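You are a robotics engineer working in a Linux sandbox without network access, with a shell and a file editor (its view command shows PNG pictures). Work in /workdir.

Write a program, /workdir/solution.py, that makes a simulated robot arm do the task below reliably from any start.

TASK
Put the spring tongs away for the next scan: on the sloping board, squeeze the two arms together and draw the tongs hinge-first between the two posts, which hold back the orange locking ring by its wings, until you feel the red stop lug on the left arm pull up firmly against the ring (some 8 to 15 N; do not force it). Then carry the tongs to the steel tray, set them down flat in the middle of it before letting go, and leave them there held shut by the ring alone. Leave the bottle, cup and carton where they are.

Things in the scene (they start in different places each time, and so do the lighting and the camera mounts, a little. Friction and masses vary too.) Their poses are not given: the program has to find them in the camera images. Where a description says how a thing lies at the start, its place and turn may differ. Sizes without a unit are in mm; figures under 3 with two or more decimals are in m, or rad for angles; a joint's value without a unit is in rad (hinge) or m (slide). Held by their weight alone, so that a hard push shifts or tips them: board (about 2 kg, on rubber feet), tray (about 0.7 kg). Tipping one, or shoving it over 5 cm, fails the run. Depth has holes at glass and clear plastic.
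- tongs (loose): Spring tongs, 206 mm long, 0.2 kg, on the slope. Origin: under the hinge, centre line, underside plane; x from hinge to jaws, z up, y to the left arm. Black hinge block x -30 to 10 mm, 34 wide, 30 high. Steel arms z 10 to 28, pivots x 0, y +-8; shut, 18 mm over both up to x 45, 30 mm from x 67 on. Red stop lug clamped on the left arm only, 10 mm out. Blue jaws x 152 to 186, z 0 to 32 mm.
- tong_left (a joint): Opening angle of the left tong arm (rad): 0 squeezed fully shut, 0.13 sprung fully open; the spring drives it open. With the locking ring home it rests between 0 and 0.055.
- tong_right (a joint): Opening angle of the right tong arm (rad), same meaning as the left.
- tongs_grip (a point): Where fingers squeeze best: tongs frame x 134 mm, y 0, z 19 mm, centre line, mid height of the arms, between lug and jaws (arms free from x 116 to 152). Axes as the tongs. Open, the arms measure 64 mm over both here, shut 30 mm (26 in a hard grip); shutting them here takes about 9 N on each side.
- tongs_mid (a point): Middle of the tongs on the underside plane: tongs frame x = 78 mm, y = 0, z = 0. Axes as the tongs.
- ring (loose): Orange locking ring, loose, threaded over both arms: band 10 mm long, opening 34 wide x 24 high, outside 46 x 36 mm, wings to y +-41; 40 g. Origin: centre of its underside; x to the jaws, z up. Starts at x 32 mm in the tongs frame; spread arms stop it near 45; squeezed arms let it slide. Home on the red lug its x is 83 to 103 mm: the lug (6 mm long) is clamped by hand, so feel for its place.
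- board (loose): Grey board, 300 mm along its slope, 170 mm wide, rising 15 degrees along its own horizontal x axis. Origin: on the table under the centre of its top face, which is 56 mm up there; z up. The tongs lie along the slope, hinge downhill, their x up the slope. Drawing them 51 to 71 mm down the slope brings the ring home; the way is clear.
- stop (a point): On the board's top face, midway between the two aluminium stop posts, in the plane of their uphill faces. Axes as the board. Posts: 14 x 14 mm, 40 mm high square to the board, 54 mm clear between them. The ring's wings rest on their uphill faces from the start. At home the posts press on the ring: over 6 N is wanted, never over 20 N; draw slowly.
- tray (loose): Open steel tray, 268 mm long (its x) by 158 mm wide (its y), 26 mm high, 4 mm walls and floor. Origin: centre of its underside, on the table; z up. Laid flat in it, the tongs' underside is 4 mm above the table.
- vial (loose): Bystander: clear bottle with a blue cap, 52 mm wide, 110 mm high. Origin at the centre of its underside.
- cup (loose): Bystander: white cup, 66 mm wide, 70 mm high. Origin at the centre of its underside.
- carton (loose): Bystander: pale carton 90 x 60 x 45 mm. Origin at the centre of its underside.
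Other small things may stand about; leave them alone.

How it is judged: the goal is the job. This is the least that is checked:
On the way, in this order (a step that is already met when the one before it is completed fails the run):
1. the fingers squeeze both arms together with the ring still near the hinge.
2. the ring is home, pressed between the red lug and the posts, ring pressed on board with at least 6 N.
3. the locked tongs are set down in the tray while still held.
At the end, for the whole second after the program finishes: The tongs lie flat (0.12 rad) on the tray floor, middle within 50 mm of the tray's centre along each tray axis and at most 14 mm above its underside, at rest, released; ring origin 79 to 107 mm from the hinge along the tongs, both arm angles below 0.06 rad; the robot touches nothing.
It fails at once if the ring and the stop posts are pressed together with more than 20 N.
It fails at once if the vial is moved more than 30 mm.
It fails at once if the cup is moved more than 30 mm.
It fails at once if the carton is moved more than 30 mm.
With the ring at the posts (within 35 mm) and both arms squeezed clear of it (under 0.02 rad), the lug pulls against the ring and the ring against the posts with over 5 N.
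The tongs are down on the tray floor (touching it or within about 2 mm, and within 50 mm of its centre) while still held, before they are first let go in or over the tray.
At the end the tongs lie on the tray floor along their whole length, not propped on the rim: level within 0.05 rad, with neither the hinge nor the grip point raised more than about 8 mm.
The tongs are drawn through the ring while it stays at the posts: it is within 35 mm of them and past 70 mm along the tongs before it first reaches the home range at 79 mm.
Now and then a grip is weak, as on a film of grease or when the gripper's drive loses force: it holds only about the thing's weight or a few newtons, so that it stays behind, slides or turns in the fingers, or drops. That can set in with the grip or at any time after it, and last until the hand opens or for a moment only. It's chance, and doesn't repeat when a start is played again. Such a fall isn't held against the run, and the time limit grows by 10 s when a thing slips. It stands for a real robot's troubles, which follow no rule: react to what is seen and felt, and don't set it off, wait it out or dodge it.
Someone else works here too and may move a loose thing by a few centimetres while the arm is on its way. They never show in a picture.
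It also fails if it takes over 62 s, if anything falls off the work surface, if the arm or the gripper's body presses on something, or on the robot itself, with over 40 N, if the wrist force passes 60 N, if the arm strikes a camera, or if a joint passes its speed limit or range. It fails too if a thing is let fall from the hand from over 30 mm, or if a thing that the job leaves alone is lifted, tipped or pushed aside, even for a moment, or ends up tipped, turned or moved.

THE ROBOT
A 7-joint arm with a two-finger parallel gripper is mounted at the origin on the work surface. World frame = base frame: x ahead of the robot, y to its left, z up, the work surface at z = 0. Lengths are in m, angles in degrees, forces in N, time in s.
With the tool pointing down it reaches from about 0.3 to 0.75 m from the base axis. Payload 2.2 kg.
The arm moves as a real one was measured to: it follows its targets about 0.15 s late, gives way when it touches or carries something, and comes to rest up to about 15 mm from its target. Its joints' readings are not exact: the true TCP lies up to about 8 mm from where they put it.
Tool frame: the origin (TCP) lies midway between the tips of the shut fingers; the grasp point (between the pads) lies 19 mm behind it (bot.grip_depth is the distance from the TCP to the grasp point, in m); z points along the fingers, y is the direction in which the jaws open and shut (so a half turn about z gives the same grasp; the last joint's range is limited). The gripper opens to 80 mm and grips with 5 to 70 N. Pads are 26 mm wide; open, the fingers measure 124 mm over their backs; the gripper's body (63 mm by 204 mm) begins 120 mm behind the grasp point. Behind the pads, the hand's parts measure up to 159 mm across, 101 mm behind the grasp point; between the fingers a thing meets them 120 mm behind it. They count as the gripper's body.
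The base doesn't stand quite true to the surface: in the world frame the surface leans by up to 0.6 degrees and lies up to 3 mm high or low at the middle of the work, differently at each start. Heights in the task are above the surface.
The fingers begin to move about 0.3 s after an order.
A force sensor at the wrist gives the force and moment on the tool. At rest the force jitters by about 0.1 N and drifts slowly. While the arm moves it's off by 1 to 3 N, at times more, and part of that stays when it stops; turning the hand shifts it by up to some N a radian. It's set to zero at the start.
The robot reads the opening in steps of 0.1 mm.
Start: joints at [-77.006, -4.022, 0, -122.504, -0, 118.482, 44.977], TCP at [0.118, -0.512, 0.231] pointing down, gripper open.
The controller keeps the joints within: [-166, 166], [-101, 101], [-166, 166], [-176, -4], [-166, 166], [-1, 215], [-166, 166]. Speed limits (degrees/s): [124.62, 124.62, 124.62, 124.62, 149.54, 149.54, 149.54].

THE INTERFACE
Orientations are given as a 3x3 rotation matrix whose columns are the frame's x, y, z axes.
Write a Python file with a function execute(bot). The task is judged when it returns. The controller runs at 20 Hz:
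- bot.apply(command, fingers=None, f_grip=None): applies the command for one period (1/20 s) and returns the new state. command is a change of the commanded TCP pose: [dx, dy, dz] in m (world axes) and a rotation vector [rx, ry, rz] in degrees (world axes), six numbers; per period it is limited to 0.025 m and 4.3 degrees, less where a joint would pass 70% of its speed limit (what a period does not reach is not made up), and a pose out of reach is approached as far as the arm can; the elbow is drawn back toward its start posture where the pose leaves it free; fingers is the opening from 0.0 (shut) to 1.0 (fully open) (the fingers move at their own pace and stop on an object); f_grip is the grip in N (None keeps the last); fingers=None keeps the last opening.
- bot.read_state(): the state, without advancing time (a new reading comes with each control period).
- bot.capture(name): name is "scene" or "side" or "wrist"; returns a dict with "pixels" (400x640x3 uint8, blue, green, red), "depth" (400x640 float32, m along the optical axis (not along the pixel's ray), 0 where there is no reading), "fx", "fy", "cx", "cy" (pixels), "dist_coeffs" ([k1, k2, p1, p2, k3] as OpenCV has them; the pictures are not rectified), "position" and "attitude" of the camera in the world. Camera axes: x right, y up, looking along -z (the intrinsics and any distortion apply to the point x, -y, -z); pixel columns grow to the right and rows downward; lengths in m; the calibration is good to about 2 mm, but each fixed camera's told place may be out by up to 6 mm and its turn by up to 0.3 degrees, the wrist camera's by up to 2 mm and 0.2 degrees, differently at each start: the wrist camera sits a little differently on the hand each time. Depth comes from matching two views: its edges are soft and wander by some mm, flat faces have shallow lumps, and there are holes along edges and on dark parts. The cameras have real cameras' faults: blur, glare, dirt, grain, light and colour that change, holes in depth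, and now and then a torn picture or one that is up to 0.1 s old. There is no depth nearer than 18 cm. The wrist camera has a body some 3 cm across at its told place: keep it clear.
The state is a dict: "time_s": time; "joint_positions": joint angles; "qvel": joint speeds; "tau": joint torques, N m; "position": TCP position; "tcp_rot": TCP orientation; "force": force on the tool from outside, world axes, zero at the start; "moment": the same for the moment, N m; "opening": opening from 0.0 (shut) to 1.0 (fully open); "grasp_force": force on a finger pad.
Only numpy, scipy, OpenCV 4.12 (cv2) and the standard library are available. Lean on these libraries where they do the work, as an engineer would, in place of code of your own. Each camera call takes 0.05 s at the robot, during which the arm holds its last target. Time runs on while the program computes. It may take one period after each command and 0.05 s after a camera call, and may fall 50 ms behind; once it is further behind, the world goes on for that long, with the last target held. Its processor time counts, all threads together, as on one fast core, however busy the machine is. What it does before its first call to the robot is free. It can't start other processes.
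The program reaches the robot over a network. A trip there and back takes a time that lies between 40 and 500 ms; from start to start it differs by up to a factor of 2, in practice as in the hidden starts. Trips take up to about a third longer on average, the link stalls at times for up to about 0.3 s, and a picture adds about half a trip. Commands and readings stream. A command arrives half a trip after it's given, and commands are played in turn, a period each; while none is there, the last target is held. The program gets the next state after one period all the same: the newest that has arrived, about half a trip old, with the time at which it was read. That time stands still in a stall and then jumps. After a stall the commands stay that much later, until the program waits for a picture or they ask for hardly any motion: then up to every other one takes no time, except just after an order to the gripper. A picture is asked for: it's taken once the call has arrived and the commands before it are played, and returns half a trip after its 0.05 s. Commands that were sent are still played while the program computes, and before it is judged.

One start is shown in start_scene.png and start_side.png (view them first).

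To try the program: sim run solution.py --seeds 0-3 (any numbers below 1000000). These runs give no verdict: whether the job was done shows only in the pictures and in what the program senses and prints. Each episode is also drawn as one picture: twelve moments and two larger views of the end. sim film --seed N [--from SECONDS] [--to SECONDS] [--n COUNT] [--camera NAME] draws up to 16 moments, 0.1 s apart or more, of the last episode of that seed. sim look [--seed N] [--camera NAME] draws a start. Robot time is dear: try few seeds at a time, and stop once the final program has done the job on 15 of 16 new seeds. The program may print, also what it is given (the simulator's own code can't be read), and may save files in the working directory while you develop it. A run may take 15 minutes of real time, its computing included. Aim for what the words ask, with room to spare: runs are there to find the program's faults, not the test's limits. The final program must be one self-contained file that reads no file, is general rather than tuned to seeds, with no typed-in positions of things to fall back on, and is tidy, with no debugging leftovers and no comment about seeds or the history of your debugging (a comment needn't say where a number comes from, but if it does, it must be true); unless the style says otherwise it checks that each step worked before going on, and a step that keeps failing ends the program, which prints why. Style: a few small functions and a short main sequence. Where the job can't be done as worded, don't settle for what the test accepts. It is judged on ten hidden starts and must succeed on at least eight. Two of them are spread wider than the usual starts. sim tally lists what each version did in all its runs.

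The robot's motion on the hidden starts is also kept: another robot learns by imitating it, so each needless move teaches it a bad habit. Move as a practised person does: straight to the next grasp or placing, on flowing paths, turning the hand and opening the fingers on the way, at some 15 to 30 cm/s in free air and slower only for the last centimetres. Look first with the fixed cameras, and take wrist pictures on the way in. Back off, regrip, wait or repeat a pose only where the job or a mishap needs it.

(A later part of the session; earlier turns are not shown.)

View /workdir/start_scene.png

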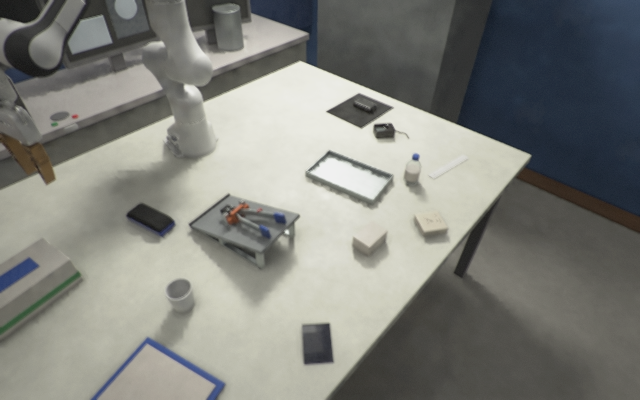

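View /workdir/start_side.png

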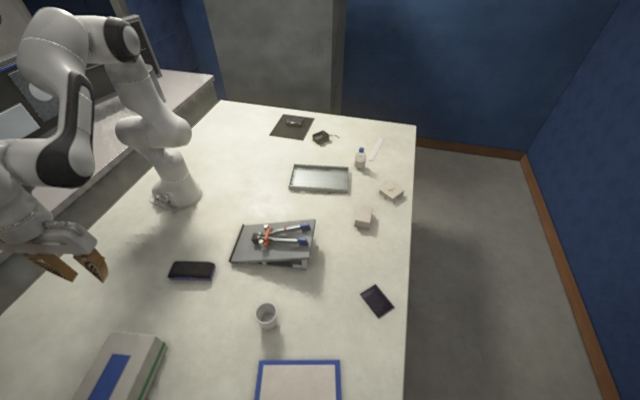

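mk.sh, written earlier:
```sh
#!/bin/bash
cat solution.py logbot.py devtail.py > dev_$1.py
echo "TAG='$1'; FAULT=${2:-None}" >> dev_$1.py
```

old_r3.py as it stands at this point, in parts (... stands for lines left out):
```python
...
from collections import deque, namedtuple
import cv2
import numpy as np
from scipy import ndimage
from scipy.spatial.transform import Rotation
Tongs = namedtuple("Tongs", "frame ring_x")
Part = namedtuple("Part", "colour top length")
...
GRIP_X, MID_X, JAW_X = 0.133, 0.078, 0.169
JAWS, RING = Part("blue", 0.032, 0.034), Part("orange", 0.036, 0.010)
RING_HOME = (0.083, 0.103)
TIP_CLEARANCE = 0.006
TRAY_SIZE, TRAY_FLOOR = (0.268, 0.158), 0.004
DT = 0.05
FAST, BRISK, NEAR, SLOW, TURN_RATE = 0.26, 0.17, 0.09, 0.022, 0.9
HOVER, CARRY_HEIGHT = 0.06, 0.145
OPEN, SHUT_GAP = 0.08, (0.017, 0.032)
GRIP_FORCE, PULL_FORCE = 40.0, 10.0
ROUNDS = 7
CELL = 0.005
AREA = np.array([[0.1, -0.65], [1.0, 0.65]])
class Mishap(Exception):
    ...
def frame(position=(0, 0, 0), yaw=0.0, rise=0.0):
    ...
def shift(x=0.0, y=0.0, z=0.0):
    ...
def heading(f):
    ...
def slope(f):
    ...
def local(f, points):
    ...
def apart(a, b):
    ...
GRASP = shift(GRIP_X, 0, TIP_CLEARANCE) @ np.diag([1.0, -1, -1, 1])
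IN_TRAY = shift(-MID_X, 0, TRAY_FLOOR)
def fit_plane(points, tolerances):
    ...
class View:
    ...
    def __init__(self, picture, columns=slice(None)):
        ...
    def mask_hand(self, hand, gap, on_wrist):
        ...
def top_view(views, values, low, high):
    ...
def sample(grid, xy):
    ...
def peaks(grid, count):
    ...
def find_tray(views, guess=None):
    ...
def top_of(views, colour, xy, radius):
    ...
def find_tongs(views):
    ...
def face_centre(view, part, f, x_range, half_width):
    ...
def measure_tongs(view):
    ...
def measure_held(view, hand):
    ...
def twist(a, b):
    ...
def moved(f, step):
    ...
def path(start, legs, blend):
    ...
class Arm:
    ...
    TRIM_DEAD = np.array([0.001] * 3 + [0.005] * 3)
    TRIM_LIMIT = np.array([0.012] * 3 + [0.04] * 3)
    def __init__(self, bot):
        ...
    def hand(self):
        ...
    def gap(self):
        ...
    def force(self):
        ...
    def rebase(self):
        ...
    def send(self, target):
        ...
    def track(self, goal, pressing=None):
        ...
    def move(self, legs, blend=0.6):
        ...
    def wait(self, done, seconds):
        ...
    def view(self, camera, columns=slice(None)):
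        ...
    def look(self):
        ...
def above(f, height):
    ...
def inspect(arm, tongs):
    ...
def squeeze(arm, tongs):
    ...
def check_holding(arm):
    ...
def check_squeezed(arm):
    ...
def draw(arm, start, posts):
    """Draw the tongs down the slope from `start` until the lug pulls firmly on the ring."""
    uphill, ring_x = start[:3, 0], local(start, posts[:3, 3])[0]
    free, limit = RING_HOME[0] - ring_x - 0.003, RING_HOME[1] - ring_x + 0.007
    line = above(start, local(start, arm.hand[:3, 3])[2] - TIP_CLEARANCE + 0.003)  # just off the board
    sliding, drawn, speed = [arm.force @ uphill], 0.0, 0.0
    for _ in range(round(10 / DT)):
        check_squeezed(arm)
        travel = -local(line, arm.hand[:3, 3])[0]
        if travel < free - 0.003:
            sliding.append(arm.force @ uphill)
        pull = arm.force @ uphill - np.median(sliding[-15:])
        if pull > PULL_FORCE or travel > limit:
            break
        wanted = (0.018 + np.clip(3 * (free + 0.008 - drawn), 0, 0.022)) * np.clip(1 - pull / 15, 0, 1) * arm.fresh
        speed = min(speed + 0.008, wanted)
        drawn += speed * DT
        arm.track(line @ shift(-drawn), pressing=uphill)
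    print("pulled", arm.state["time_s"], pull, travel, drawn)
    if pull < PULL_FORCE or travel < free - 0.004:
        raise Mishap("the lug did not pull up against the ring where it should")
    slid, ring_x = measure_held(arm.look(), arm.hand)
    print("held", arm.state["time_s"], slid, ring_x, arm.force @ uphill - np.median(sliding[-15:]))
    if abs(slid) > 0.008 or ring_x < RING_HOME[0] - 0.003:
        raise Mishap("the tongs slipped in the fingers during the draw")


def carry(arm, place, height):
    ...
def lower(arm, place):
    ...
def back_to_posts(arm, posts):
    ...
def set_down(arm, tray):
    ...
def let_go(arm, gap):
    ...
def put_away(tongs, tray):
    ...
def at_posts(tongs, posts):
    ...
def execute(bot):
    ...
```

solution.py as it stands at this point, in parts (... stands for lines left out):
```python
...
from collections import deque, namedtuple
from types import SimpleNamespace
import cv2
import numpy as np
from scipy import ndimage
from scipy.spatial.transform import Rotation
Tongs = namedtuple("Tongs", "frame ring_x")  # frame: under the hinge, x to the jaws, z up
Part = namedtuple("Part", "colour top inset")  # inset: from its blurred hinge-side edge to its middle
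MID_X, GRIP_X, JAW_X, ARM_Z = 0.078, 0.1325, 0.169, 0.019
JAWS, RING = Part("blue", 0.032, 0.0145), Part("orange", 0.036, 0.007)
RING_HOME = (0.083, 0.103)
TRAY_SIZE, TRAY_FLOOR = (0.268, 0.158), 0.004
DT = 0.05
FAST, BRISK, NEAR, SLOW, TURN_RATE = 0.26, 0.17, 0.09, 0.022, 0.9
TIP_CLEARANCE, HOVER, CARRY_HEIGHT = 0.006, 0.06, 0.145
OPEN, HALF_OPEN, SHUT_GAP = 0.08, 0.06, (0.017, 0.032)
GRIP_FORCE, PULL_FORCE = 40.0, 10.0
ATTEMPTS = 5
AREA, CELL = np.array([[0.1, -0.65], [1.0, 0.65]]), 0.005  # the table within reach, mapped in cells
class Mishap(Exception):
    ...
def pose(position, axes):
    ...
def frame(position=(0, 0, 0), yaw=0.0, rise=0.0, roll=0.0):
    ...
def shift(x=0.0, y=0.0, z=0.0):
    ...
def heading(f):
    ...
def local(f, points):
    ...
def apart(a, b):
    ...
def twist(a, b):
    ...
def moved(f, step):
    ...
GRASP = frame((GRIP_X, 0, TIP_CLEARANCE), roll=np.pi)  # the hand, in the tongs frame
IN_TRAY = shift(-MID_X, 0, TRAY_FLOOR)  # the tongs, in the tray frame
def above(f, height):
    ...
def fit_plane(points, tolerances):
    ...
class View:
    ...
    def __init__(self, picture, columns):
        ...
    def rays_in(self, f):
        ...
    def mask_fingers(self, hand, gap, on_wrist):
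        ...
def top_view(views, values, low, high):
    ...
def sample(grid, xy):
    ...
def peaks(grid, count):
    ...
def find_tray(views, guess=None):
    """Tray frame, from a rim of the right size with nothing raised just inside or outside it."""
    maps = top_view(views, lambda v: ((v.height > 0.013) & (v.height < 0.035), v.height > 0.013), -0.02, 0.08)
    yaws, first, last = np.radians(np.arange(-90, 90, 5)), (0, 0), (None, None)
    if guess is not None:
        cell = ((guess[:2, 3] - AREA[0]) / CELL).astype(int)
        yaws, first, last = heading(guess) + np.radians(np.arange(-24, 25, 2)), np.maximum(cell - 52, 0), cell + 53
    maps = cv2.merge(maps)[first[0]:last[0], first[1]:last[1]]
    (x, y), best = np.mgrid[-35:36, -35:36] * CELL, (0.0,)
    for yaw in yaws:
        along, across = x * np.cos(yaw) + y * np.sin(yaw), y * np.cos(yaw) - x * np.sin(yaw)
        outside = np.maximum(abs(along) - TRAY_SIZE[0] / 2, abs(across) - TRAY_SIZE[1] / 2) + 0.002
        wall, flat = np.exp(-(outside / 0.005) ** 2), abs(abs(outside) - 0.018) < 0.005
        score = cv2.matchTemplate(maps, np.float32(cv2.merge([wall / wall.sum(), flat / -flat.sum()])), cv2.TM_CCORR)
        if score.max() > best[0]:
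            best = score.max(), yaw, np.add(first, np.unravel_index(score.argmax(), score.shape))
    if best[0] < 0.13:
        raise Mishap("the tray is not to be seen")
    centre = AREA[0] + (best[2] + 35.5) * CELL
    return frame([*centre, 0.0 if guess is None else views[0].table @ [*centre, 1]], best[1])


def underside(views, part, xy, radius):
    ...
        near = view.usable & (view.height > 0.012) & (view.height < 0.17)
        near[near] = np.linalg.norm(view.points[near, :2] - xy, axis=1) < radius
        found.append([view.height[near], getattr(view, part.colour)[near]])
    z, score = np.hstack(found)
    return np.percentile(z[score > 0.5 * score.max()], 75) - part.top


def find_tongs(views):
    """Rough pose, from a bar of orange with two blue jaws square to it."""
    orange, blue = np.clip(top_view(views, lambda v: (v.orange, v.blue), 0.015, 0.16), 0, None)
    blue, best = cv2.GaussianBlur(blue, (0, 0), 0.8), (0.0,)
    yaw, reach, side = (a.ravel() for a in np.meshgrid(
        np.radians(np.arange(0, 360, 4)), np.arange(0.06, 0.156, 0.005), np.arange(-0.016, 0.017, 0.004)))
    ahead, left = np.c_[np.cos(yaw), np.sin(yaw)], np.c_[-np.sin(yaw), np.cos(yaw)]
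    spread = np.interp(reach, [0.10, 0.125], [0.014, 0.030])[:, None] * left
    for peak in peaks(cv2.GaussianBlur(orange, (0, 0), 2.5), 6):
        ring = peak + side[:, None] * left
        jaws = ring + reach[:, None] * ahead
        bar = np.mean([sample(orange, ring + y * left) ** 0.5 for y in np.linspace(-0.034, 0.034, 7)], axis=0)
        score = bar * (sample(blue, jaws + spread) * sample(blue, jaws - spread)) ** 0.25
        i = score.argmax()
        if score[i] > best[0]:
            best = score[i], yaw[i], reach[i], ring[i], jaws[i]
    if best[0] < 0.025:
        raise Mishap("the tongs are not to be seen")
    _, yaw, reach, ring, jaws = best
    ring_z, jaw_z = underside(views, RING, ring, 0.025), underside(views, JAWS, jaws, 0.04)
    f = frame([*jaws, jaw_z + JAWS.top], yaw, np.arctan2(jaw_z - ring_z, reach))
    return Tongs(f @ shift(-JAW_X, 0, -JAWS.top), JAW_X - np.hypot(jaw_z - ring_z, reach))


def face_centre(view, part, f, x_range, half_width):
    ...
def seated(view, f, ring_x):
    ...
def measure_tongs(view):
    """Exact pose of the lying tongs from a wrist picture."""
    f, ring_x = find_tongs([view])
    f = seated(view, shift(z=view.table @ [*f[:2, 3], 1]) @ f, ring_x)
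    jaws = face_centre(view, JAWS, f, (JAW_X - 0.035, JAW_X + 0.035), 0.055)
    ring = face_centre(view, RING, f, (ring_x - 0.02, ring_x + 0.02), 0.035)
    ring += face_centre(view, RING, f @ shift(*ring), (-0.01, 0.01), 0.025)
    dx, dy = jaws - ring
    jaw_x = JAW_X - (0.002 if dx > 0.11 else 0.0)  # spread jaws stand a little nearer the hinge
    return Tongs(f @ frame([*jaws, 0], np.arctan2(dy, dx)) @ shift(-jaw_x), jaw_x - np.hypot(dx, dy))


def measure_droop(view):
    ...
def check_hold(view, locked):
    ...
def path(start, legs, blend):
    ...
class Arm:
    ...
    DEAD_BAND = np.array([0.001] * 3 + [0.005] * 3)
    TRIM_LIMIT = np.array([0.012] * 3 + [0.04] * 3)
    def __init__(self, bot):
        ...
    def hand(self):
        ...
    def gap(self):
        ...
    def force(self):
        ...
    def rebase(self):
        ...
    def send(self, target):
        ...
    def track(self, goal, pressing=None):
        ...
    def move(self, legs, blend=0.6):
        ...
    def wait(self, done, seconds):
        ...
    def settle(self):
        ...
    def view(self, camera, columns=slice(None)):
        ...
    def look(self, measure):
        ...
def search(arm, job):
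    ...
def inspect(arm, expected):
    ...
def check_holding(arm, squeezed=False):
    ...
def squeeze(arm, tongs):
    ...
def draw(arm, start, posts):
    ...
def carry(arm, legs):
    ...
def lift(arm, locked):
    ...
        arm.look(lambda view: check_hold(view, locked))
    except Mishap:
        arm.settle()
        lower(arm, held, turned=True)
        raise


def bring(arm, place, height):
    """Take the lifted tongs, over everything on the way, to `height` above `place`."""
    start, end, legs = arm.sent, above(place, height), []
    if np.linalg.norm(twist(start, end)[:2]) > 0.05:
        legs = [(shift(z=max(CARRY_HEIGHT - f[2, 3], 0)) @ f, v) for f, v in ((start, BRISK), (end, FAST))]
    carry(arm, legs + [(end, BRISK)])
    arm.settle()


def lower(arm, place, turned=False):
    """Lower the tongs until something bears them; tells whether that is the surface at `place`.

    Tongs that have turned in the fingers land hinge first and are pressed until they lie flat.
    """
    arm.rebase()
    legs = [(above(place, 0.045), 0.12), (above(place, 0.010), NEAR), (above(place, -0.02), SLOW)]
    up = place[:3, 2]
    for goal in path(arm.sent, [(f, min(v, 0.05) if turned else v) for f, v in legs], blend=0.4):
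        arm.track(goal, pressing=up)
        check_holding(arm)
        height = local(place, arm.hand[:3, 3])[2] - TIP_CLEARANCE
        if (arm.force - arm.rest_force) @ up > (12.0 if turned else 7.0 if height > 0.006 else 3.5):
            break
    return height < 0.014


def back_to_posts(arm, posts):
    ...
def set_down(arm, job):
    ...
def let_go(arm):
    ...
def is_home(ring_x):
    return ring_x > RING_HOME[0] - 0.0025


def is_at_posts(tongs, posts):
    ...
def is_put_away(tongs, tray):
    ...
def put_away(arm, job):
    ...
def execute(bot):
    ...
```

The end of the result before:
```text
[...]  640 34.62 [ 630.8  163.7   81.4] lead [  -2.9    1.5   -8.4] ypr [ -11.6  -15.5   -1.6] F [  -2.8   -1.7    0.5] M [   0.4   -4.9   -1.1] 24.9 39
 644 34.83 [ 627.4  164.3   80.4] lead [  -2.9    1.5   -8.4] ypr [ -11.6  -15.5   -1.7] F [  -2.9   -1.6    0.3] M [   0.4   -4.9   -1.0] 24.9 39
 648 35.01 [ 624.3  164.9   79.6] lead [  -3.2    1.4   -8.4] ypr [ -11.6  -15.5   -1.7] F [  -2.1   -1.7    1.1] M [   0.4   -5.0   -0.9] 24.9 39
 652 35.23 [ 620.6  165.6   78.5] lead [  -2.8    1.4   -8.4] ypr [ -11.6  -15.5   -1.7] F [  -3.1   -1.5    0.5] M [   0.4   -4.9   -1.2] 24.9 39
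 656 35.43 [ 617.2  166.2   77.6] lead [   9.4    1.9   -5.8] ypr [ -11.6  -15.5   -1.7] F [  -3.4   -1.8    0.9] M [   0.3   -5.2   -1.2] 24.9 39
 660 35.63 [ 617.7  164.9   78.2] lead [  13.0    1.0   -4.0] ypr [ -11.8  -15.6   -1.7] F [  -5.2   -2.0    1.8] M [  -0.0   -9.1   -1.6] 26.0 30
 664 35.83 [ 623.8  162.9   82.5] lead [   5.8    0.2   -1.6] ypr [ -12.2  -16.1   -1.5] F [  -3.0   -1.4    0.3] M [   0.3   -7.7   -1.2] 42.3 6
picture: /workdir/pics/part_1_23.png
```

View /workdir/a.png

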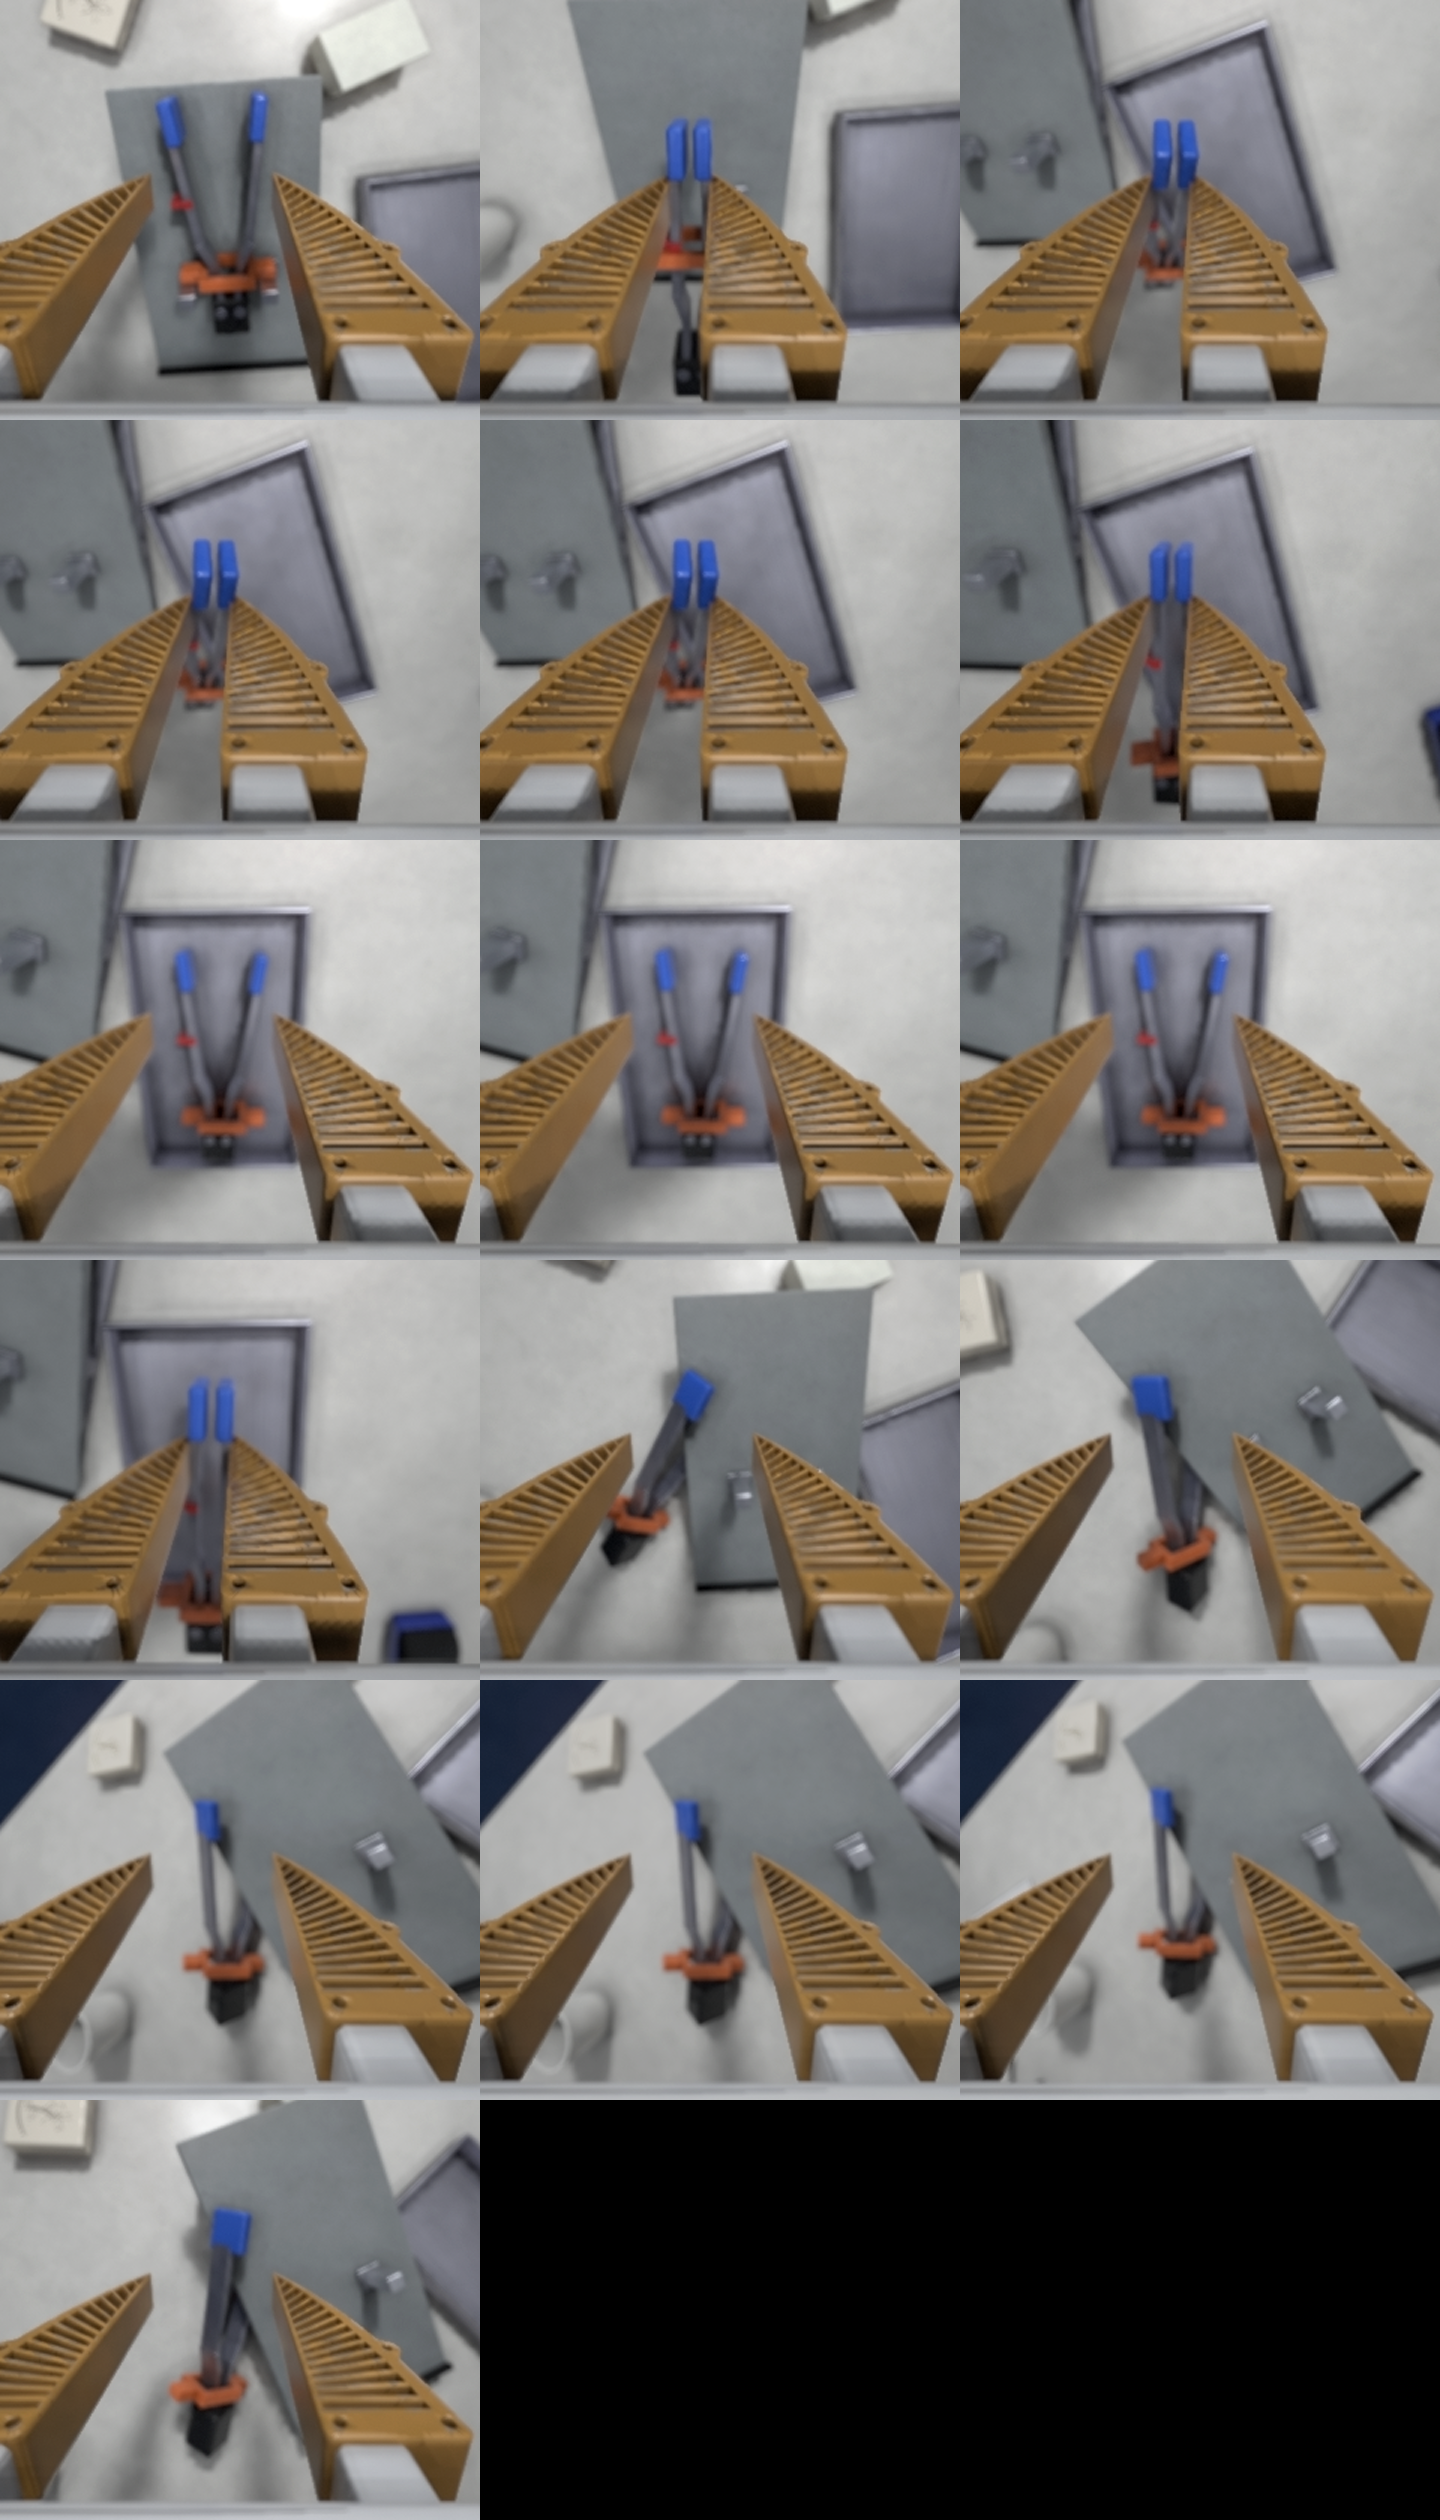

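```bash
cd /workdir; cat > fn.py <<'E'
import pickle,glob,numpy as np
np.set_printoptions(precision=1,suppress=True)
for f in sorted(glob.glob('data/r[23]_*')):
    d=pickle.load(open(f,'rb')); I=[p[1] for p in d['pics'] if p[0]=='wrist']
    F=np.array([l[3]['force'] for l in d['log']]); Z=np.array([l[3]['position'][2] for l in d['log']]); G=np.array([l[3]['opening'] for l in d['log']])
    F3=(F+np.roll(F,1,0)+np.roll(F,2,0))/3
    a=I[1]+np.argmax(Z[I[1]:]>0.125)
    dev=F3[a:I[2]]-F3[a]
    b=I[2]+np.argmax(Z[I[2]:]<Z[I[2]:I[3]].min()+0.004); lo=F3[I[2]:b,2]-F3[I[2],2]
    c=I[0]+np.argmax(G[I[0]:]<0.99); sq=F3[I[0]:c,2]-F3[I[0],2]
    print(f,'carry xy %.1f'%np.linalg.norm(dev[:,:2],axis=1).max(),'lower max %.1f end %.1f'%(lo.max(),lo[-1]),'descent %.1f'%sq.max())
E
python3 fn.py
```

```text
data/r2_4375.pkl carry xy 2.6 lower max 2.0 end 1.1 descent 0.6
data/r2_5852.pkl carry xy 2.6 lower max 1.5 end 0.4 descent 1.4
data/r2_8601.pkl carry xy 2.8 lower max 2.1 end 0.8 descent 1.5
data/r2_9094.pkl carry xy 2.0 lower max 1.5 end 0.5 descent 1.9
data/r2_9145.pkl carry xy 2.7 lower max 1.2 end 0.5 descent 0.9
data/r2_9900.pkl carry xy 2.3 lower max 1.6 end 0.5 descent 1.0
data/r3_0511.pkl carry xy 2.1 lower max 1.0 end 0.1 descent 1.1
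data/r3_0626.pkl carry xy 2.6 lower max 1.7 end 0.5 descent 1.0
data/r3_2955.pkl carry xy 3.0 lower max 2.0 end 0.5 descent 1.3
data/r3_4570.pkl carry xy 2.3 lower max 1.8 end 0.6 descent 1.1
data/r3_5354.pkl carry xy 2.0 lower max 2.1 end 1.0 descent 0.8
data/r3_5731.pkl carry xy 2.2 lower max 1.3 end 0.8 descent 1.1
data/r3_7612.pkl carry xy 3.0 lower max 1.5 end 0.9 descent 1.2
data/r3_8609.pkl carry xy 2.7 lower max 1.9 end 0.6 descent 1.3
```

```bash
cd /workdir; python3 - <<'E'
s=open('solution.py').read()
def rep(a,b,n=1):
    global s
    assert s.count(a)>=1,a
    s=s.replace(a,b)
def cut(a,b,new):
    global s
    i=s.index(a); j=s.index(b,i); s=s[:i]+new+s[j:]
cut("def bring(","def lower(",'''def arch(start, end, top):
    """Legs from start to end that cross the table at the height `top` or above."""
    if np.linalg.norm(twist(start, end)[:2]) < 0.05:
        return [(end, BRISK)]
    return [(shift(z=max(top - f[2, 3], 0)) @ f, v) for f, v in ((start, BRISK), (end, FAST))] + [(end, BRISK)]


def bring(arm, place, height):
    """Take the lifted tongs to `height` above `place`; if their hinge swings down and snags, go higher."""
    before = arm.force
    for target in path(arm.sent, arch(arm.sent, above(place, height), CARRY_HEIGHT), blend=0.6):
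        arm.send(target)
        check_holding(arm)
        if np.linalg.norm((arm.force - before)[:2]) > 6.0:
            print("The tongs have snagged; carrying them higher.")
            arm.move([(arm.hand, 0.4)], blend=0.1)
            carry(arm, arch(arm.sent, above(place, height + 0.08), CARRY_HEIGHT + 0.11))
            break
    arm.settle()


''')
rep("else 3.5)","else 4.0)")
rep("RING_HOME[0] - 0.0025","RING_HOME[0] - 0.003")
open('solution.py','w').write(s)
E
./mk.sh fd "('bring',4,4,3)"; sim run dev_fd.py --seeds 23; ./mk.sh r4; sim run dev_r4.py --seeds 30-37 | grep -v drawn
```

```text
seed 23: stopped at 62.00 s: out of time (62.0 s, 0.06 s of it while the program computed)
  peaks (forces smoothed over 0.04 s; joint_speed as a share of its limit): {'wrist_N': 22.13, 'joint_speed': 0.71}; upsets: ['tray was moved 27 mm at 2.4 s']
  printed:
      0.3 tray [ 0.4475 -0.0425  0.    ] -10
      5.3 tongs [0.6955 0.1504 0.0936] [-11.7 -15.7  -1.3] ring 33.1
      7.6 gripped [ 0.1324 -0.0006  0.0093]
    The lug pulled up against the ring after 66 mm, with 10.1 N.
      13.0 measure_droop 0.04513214677378179
      INJECT 13.175
    The tongs have snagged; carrying them higher.
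      16.7 tray [ 0.4775 -0.0375  0.0067] -8
      16.7 measure_droop 0.7209542441519903
      21.2 lowered True [ 0.1315 -0.0013  0.0135]
      23.6 tongs [ 0.5294 -0.0484  0.0168] [-7.1 -0.3 -1.1] ring 15.0
    Mishap at 23.6 s: the tongs do not lie flat and locked in the middle of the tray.
      24.1 tongs [ 0.5297 -0.0482  0.0167] [-7.6 -0.3 -1.1] ring 14.4
      26.6 gripped [ 0.1329 -0.0007  0.0066]
      28.0 measure_droop 0.01633211534345909
      31.3 lowered True [ 0.1301 -0.0009  0.0161]
    The lug pulled up against the ring after 74 mm, with 10.2 N.
      38.5 measure_droop -0.11758801180910962
      38.7 measure_droop -0.11464842365622745
      38.8 measure_droop -0.11478775086213351
      41.5 lowered True [ 0.13   -0.0014  0.0059]
    Mishap at 41.5 s: the ring is not home.
      44.1 tongs [0.6238 0.1863 0.1028] [  1.2 -17.3  36.9] ring 64.7
      47.3 gripped [ 0.1319 -0.002   0.0149]
      49.0 measure_droop 0.3058364330916174
      49.1 measure_droop 0.3144720515047547
      49.3 measure_droop 0.32075504264870075
      52.5 lowered True [ 0.1323 -0.0008  0.005 ]
    Mishap at 52.5 s: the tongs have slipped in the fingers.
      56.8 tongs [0.6368 0.1937 0.0762] [  2.1 -15.1  -4.4] ring 15.1
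      59.3 gripped [ 0.1343 -0.0103  0.0067]
      60.6 measure_droop 0.3469834509863549
      60.8 measure_droop 0.3478125212400942
      60.9 measure_droop 0.34691453823594876
    saved /workdir/data/fd_5545.pkl
seed 23 drawn, picture: /workdir/pics/film_34_23.png
1 run
seed 30: ran (22.14 s, 0.16 s of it while the program computed)
  peaks (forces smoothed over 0.04 s; joint_speed as a share of its limit): {'wrist_N': 13.71, 'joint_speed': 0.43}
  printed:
      0.5 tray [ 0.6325 -0.0575  0.    ] -15
      5.6 tongs [0.5249 0.2927 0.0855] [  5.3 -16.   -1.1] ring 32.5
      8.0 gripped [ 0.1354 -0.0006  0.0084]
    The lug pulled up against the ring after 67 mm, with 10.0 N.
      13.5 measure_droop 0.030445930822200006
      16.4 tray [ 0.6325 -0.0675  0.0029] -13
      16.4 measure_droop 0.023541083422754017
      18.4 lowered True [0.1307 0.0016 0.0084]
      20.7 tongs [ 0.6808 -0.0766  0.0127] [-14.3  -0.9  -1. ] ring 101.6
    Done: the tongs lie locked in the tray.
    saved /workdir/data/r4_3299.pkl
seed 31: ran (20.45 s, 0.16 s of it while the program computed)
  peaks (forces smoothed over 0.04 s; joint_speed as a share of its limit): {'wrist_N': 12.46, 'joint_speed': 0.46}; upsets: ['tray was moved 18 mm at 13.9 s']
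  printed:
      0.4 tray [0.5375 0.0475 0.    ] -10
      3.9 tongs [ 0.6599 -0.2776  0.0898] [  1.9 -15.3  -1.4] ring 32.9
      6.3 gripped [ 0.1327 -0.0024  0.0066]
    The lug pulled up against the ring after 66 mm, with 10.1 N.
      12.6 measure_droop 0.03660423654519316
      15.2 tray [0.5425 0.0525 0.0031] -10
      15.2 measure_droop 0.0313525125017379
      17.1 lowered True [ 0.1328 -0.0005  0.0069]
      19.1 tongs [0.5954 0.0399 0.0139] [-11.6  -0.9  -0.6] ring 99.5
    Done: the tongs lie locked in the tray.
    saved /workdir/data/r4_7563.pkl
seed 32: ran (20.67 s, 0.1 s of it while the program computed)
  peaks (forces smoothed over 0.04 s; joint_speed as a share of its limit): {'wrist_N': 11.88, 'joint_speed': 0.48}
  printed:
      0.5 tray [0.5725 0.2425 0.    ] 5
      4.0 tongs [ 0.619  -0.2139  0.0905] [ -4.1 -15.2  -1. ] ring 31.8
      6.4 gripped [ 0.1338 -0.0004  0.0064]
    The lug pulled up against the ring after 53 mm, with 10.0 N.
      12.2 measure_droop 0.02250513847115461
      15.2 tray [0.5875 0.2275 0.0043] 7
      15.2 measure_droop 0.015491981168417976
      17.2 lowered True [ 0.1332 -0.0008  0.0065]
      19.3 tongs [0.6418 0.2309 0.0147] [ 5.7 -0.7 -0.8] ring 86.7
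    Done: the tongs lie locked in the tray.
    saved /workdir/data/r4_5639.pkl
seed 33: ran (22.16 s, 0.15 s of it while the program computed)
  peaks (forces smoothed over 0.04 s; joint_speed as a share of its limit): {'wrist_N': 15.11, 'joint_speed': 0.49}; upsets: ['tray was moved 18 mm at 15.3 s']
  printed:
      0.5 tray [0.5775 0.2575 0.    ] 0
      4.7 tongs [ 0.7149 -0.1441  0.0887] [ -7.4 -14.8  -1.2] ring 32.1
      7.2 gripped [ 0.1339 -0.0019  0.0068]
    The lug pulled up against the ring after 57 mm, with 10.3 N.
      13.8 measure_droop 0.02563187745580972
      16.6 tray [0.6025 0.2425 0.0019] 2
      16.6 measure_droop 0.019716056812498946
      18.6 lowered True [ 0.1336 -0.0009  0.0061]
      20.8 tongs [0.6558 0.2414 0.0116] [ 2.7 -0.1 -1. ] ring 91.2
    Done: the tongs lie locked in the tray.
    saved /workdir/data/r4_5870.pkl
seed 34: ran (22.83 s, 0.15 s of it while the program computed)
  peaks (forces smoothed over 0.04 s; joint_speed as a share of its limit): {'wrist_N': 13.38, 'joint_speed': 0.44}
  printed:
      0.5 tray [ 0.5525 -0.0525  0.    ] 15
      6.0 tongs [0.5901 0.3123 0.0861] [  6.6 -15.3  -0.9] ring 31.5
      8.4 gripped [ 0.1347 -0.0025  0.0096]
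    The lug pulled up against the ring after 68 mm, with 10.2 N.
      14.0 measure_droop 0.03278953083306219
      17.0 tray [ 0.5575 -0.0625 -0.0005] 15
      17.0 measure_droop 0.028690745518103924
      19.0 lowered True [0.1329 0.0009 0.0092]
      21.4 tongs [ 0.6062 -0.0482  0.0088] [14.2  0.2 -0.8] ring 101.9
    Done: the tongs lie locked in the tray.
    saved /workdir/data/r4_1243.pkl
seed 35: ran (19.23 s, 0.08 s of it while the program computed)
  peaks (forces smoothed over 0.04 s; joint_speed as a share of its limit): {'wrist_N': 12.46, 'joint_speed': 0.37}; upsets: ['tray was moved 22 mm at 11.6 s']
  printed:
      0.4 tray [0.6025 0.1075 0.    ] 10
      3.6 tongs [ 0.4972 -0.2948  0.0853] [ 16.8 -14.4  -0.4] ring 31.1
      5.9 gripped [0.1345 0.0008 0.0058]
    The lug pulled up against the ring after 50 mm, with 10.1 N.
      10.3 measure_droop 0.020304422504897987
      13.4 tray [0.6125 0.0775 0.0021] 14
      13.4 measure_droop 0.010965640743581612
      15.5 lowered True [ 0.1317 -0.0015  0.0054]
      17.9 tongs [0.664  0.0861 0.0118] [13.1  0.  -0.5] ring 84.5
    Done: the tongs lie locked in the tray.
    saved /workdir/data/r4_9379.pkl
seed 36: ran (21.53 s, 0.14 s of it while the program computed)
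  peaks (forces smoothed over 0.04 s; joint_speed as a share of its limit): {'wrist_N': 12.11, 'joint_speed': 0.45}
  printed:
      0.4 tray [ 0.4625 -0.2375  0.    ] 15
      5.1 tongs [0.5662 0.1407 0.0887] [ -1.1 -15.1  -1.2] ring 32.1
      7.6 gripped [ 0.1354 -0.0021  0.006 ]
    The lug pulled up against the ring after 66 mm, with 10.1 N.
      13.6 measure_droop 0.022129387155511986
      16.2 tray [ 0.4625 -0.2475  0.004 ] 13
      16.2 measure_droop 0.012405477892268008
      18.2 lowered True [0.1339 0.0006 0.0054]
      20.1 tongs [ 0.5124 -0.2381  0.013 ] [10.6  0.6 -0.7] ring 99.4
    Done: the tongs lie locked in the tray.
    saved /workdir/data/r4_5769.pkl
seed 37: ran (20.03 s, 0.18 s of it while the program computed)
  peaks (forces smoothed over 0.04 s; joint_speed as a share of its limit): {'wrist_N': 12.5, 'joint_speed': 0.46}
  printed:
      0.5 tray [0.6325 0.1775 0.    ] -15
      4.2 tongs [ 0.6738 -0.1647  0.0863] [  9.1 -14.7  -1.8] ring 32.1
      6.6 gripped [ 0.1332 -0.0022  0.0064]
    The lug pulled up against the ring after 55 mm, with 10.1 N.
      11.9 measure_droop 0.030647194417602303
      14.5 tray [ 0.6325  0.1575 -0.0026] -11
      14.5 measure_droop 0.02388627921931019
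      16.6 lowered True [ 0.1332 -0.0018  0.0069]
      18.7 tongs [0.6846 0.1434 0.0078] [-12.8  -0.7  -1.5] ring 88.9
    Done: the tongs lie locked in the tray.
    saved /workdir/data/r4_7596.pkl
8 run
```

```bash
cd /workdir; cat > mg.py <<'E'
import pickle,glob,numpy as np,cv2,re
src=open('solution.py').read().replace('    if best[0] < 0.13:','    LAST[0]=best[0]\n    if best[0] < -1 or len(best)<2:').replace('    if best[0] < 0.025:','    LAST[0]=best[0]\n    if len(best)<2:')
S={'LAST':[0]}; exec(src,S); seen=set()
for f in sorted(glob.glob('data/r*')+glob.glob('data/f*')):
    if f[-8:] in seen: continue
    seen.add(f[-8:]); d=pickle.load(open(f,'rb')); V=[]
    for n,i,s,c in d['pics'][:2]:
        v=S['View'](c,slice(None)); v.mask_fingers(S['pose'](s['position'],s['tcp_rot']),0.08,False); V.append(v)
    out=[]; U=[v.usable.copy() for v in V]
    for fn,r in (('find_tray',0.16),('find_tongs',0.12)):
        t=S[fn](V); a=S['LAST'][0]; p=t[:2,3] if fn=='find_tray' else (t.frame@S['shift'](0.1))[:2,3]
        for v in V: v.usable&=np.linalg.norm(v.points[:,:2]-p,axis=1)>r
        try: S[fn](V)
        except Exception: pass
        out.append('%s %.3f / %.3f'%(fn,a,S['LAST'][0]))
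        for v,u in zip(V,U): v.usable=u.copy()
    W=[p for p in d['pics'] if p[0]=='wrist']; n,i,s,c=W[2]
    if f[5]=='r':
        v=S['View'](c,slice(160,480)); v.mask_fingers(S['pose'](s['position'],s['tcp_rot']),s['opening']*.08,True); S['find_tray']([v],S['find_tray'](V)); out.append('wrist tray %.2f'%S['LAST'][0])
    print(f,*out)
im=np.full((900,1400,3),255,np.uint8)
for k,f in enumerate(['data/r4_3299.pkl','data/r4_5639.pkl','data/r4_9379.pkl']):
    d=pickle.load(open(f,'rb')); t=np.array([l[3]['time_s'] for l in d['log']]); P=np.array([l[3]['position'] for l in d['log']]); g=np.array([l[3]['opening'] for l in d['log']])
    t,i=np.unique(t,return_index=True); P=P[i]; g=g[i]; v=np.linalg.norm(np.gradient(P,t,axis=0),axis=1); y0=290+300*k
    for y in (0,.1,.2,.3): cv2.line(im,(0,int(y0-y*800)),(1400,int(y0-y*800)),(200,200,200))
    for x in range(24): cv2.line(im,(x*60,y0),(x*60,y0+8),(0,0,0))
    for val,c in ((v,(0,0,255)),(P[:,2],(255,0,0)),(g*.08,(0,160,0))): cv2.polylines(im,[np.int32(np.c_[t*60,y0-val*800])],False,c,2)
cv2.imwrite('b.png',im)
E
python3 mg.py; sim film --seed 23 --from 12.8 --to 32 --n 8 --camera scene
```

View /workdir/b.png

```text
data/fa_7184.pkl find_tray 0.309 / 0.074 find_tongs 0.111 / 0.019
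data/fb_8899.pkl find_tray 0.353 / 0.115 find_tongs 0.054 / 0.006
data/fc_9123.pkl find_tray 0.329 / 0.108 find_tongs 0.100 / 0.006
data/fd_5545.pkl find_tray 0.368 / 0.075 find_tongs 0.124 / 0.006
data/fe_8679.pkl find_tray 0.400 / 0.073 find_tongs 0.091 / 0.008
data/ff_6903.pkl find_tray 0.369 / 0.091 find_tongs 0.115 / 0.011
data/r1_0994.pkl find_tray 0.395 / 0.080 find_tongs 0.069 / 0.007 wrist tray 0.24
data/r1_9126.pkl find_tray 0.424 / 0.089 find_tongs 0.087 / 0.011 wrist tray 0.23
data/r2_4375.pkl find_tray 0.393 / 0.121 find_tongs 0.098 / 0.008 wrist tray 0.22
data/r2_5852.pkl find_tray 0.419 / 0.084 find_tongs 0.100 / 0.009 wrist tray 0.23
data/r2_8601.pkl find_tray 0.410 / 0.073 find_tongs 0.092 / 0.026 wrist tray 0.21
data/r2_9094.pkl find_tray 0.357 / 0.070 find_tongs 0.079 / 0.007 wrist tray 0.25
data/r2_9145.pkl find_tray 0.398 / 0.096 find_tongs 0.093 / 0.011 wrist tray 0.23
data/r2_9900.pkl find_tray 0.388 / 0.085 find_tongs 0.109 / 0.018 wrist tray 0.22
data/r3_0511.pkl find_tray 0.391 / 0.086 find_tongs 0.100 / 0.016 wrist tray 0.23
data/r3_0626.pkl find_tray 0.362 / 0.069 find_tongs 0.063 / 0.011 wrist tray 0.22
data/r3_2955.pkl find_tray 0.399 / 0.112 find_tongs 0.119 / 0.022 wrist tray 0.23
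data/r3_4570.pkl find_tray 0.328 / 0.107 find_tongs 0.089 / 0.005 wrist tray 0.23
data/r3_5354.pkl find_tray 0.348 / 0.086 find_tongs 0.134 / 0.020 wrist tray 0.24
data/r3_5731.pkl find_tray 0.335 / 0.109 find_tongs 0.091 / 0.013 wrist tray 0.19
data/r3_7612.pkl find_tray 0.381 / 0.083 find_tongs 0.092 / 0.012 wrist tray 0.22
data/r3_8609.pkl find_tray 0.407 / 0.122 find_tongs 0.097 / 0.010 wrist tray 0.22
data/r4_1243.pkl find_tray 0.358 / 0.087 find_tongs 0.129 / 0.020 wrist tray 0.23
data/r4_3299.pkl find_tray 0.431 / 0.078 find_tongs 0.111 / 0.019 wrist tray 0.23
data/r4_5639.pkl find_tray 0.363 / 0.087 find_tongs 0.088 / 0.005 wrist tray 0.23
data/r4_5769.pkl find_tray 0.389 / 0.073 find_tongs 0.110 / 0.010 wrist tray 0.21
data/r4_5870.pkl find_tray 0.344 / 0.098 find_tongs 0.070 / 0.006 wrist tray 0.27
data/r4_7563.pkl find_tray 0.404 / 0.090 find_tongs 0.099 / 0.009 wrist tray 0.21
data/r4_7596.pkl find_tray 0.398 / 0.109 find_tongs 0.107 / 0.015 wrist tray 0.22
data/r4_9379.pkl find_tray 0.356 / 0.083 find_tongs 0.071 / 0.010 wrist tray 0.23
picture: /workdir/pics/part_2_23.png
```

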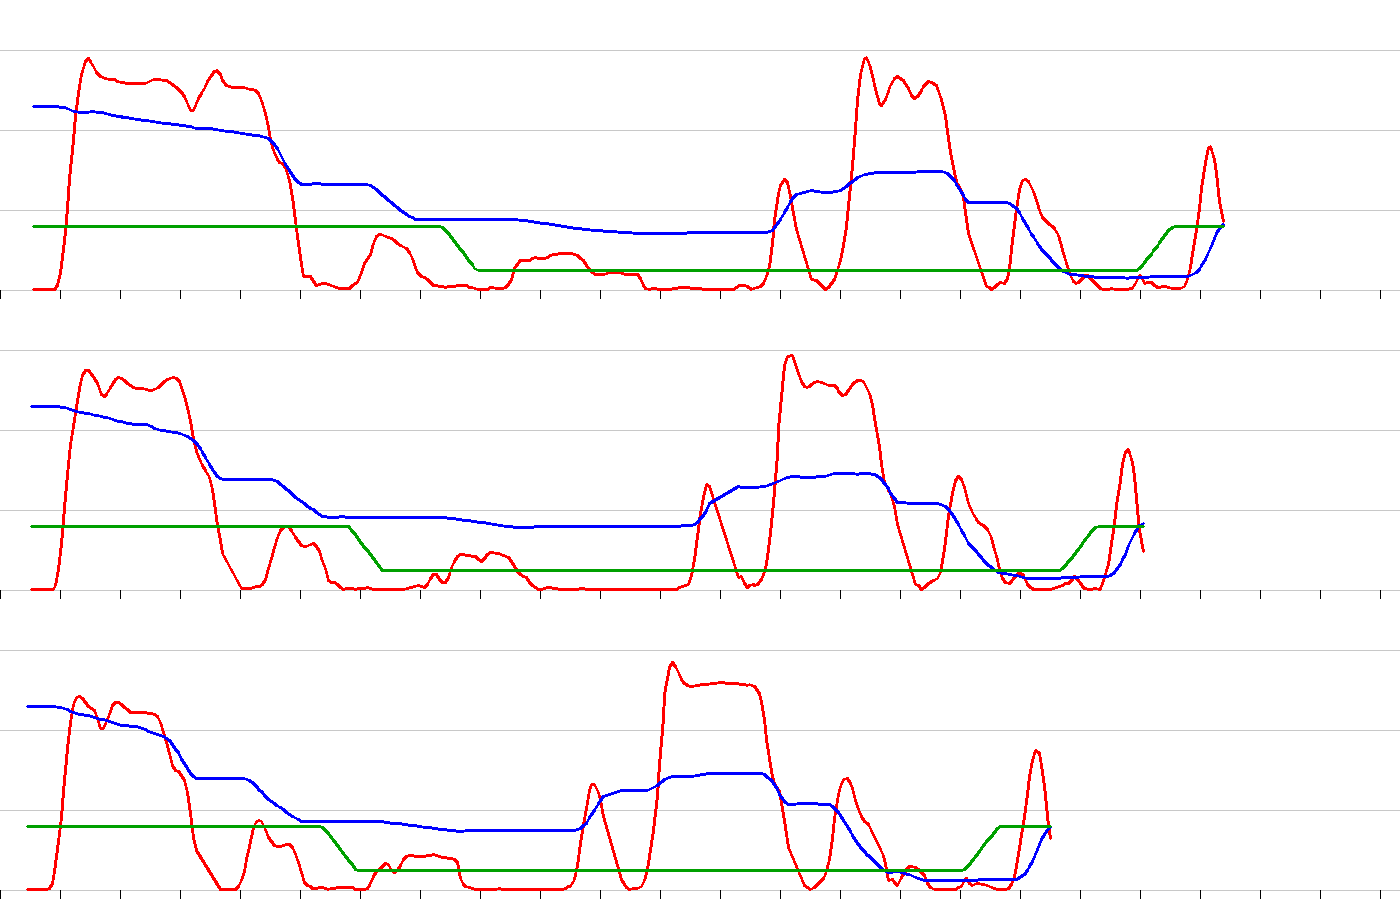

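View /workdir/pics/part_2_23.png

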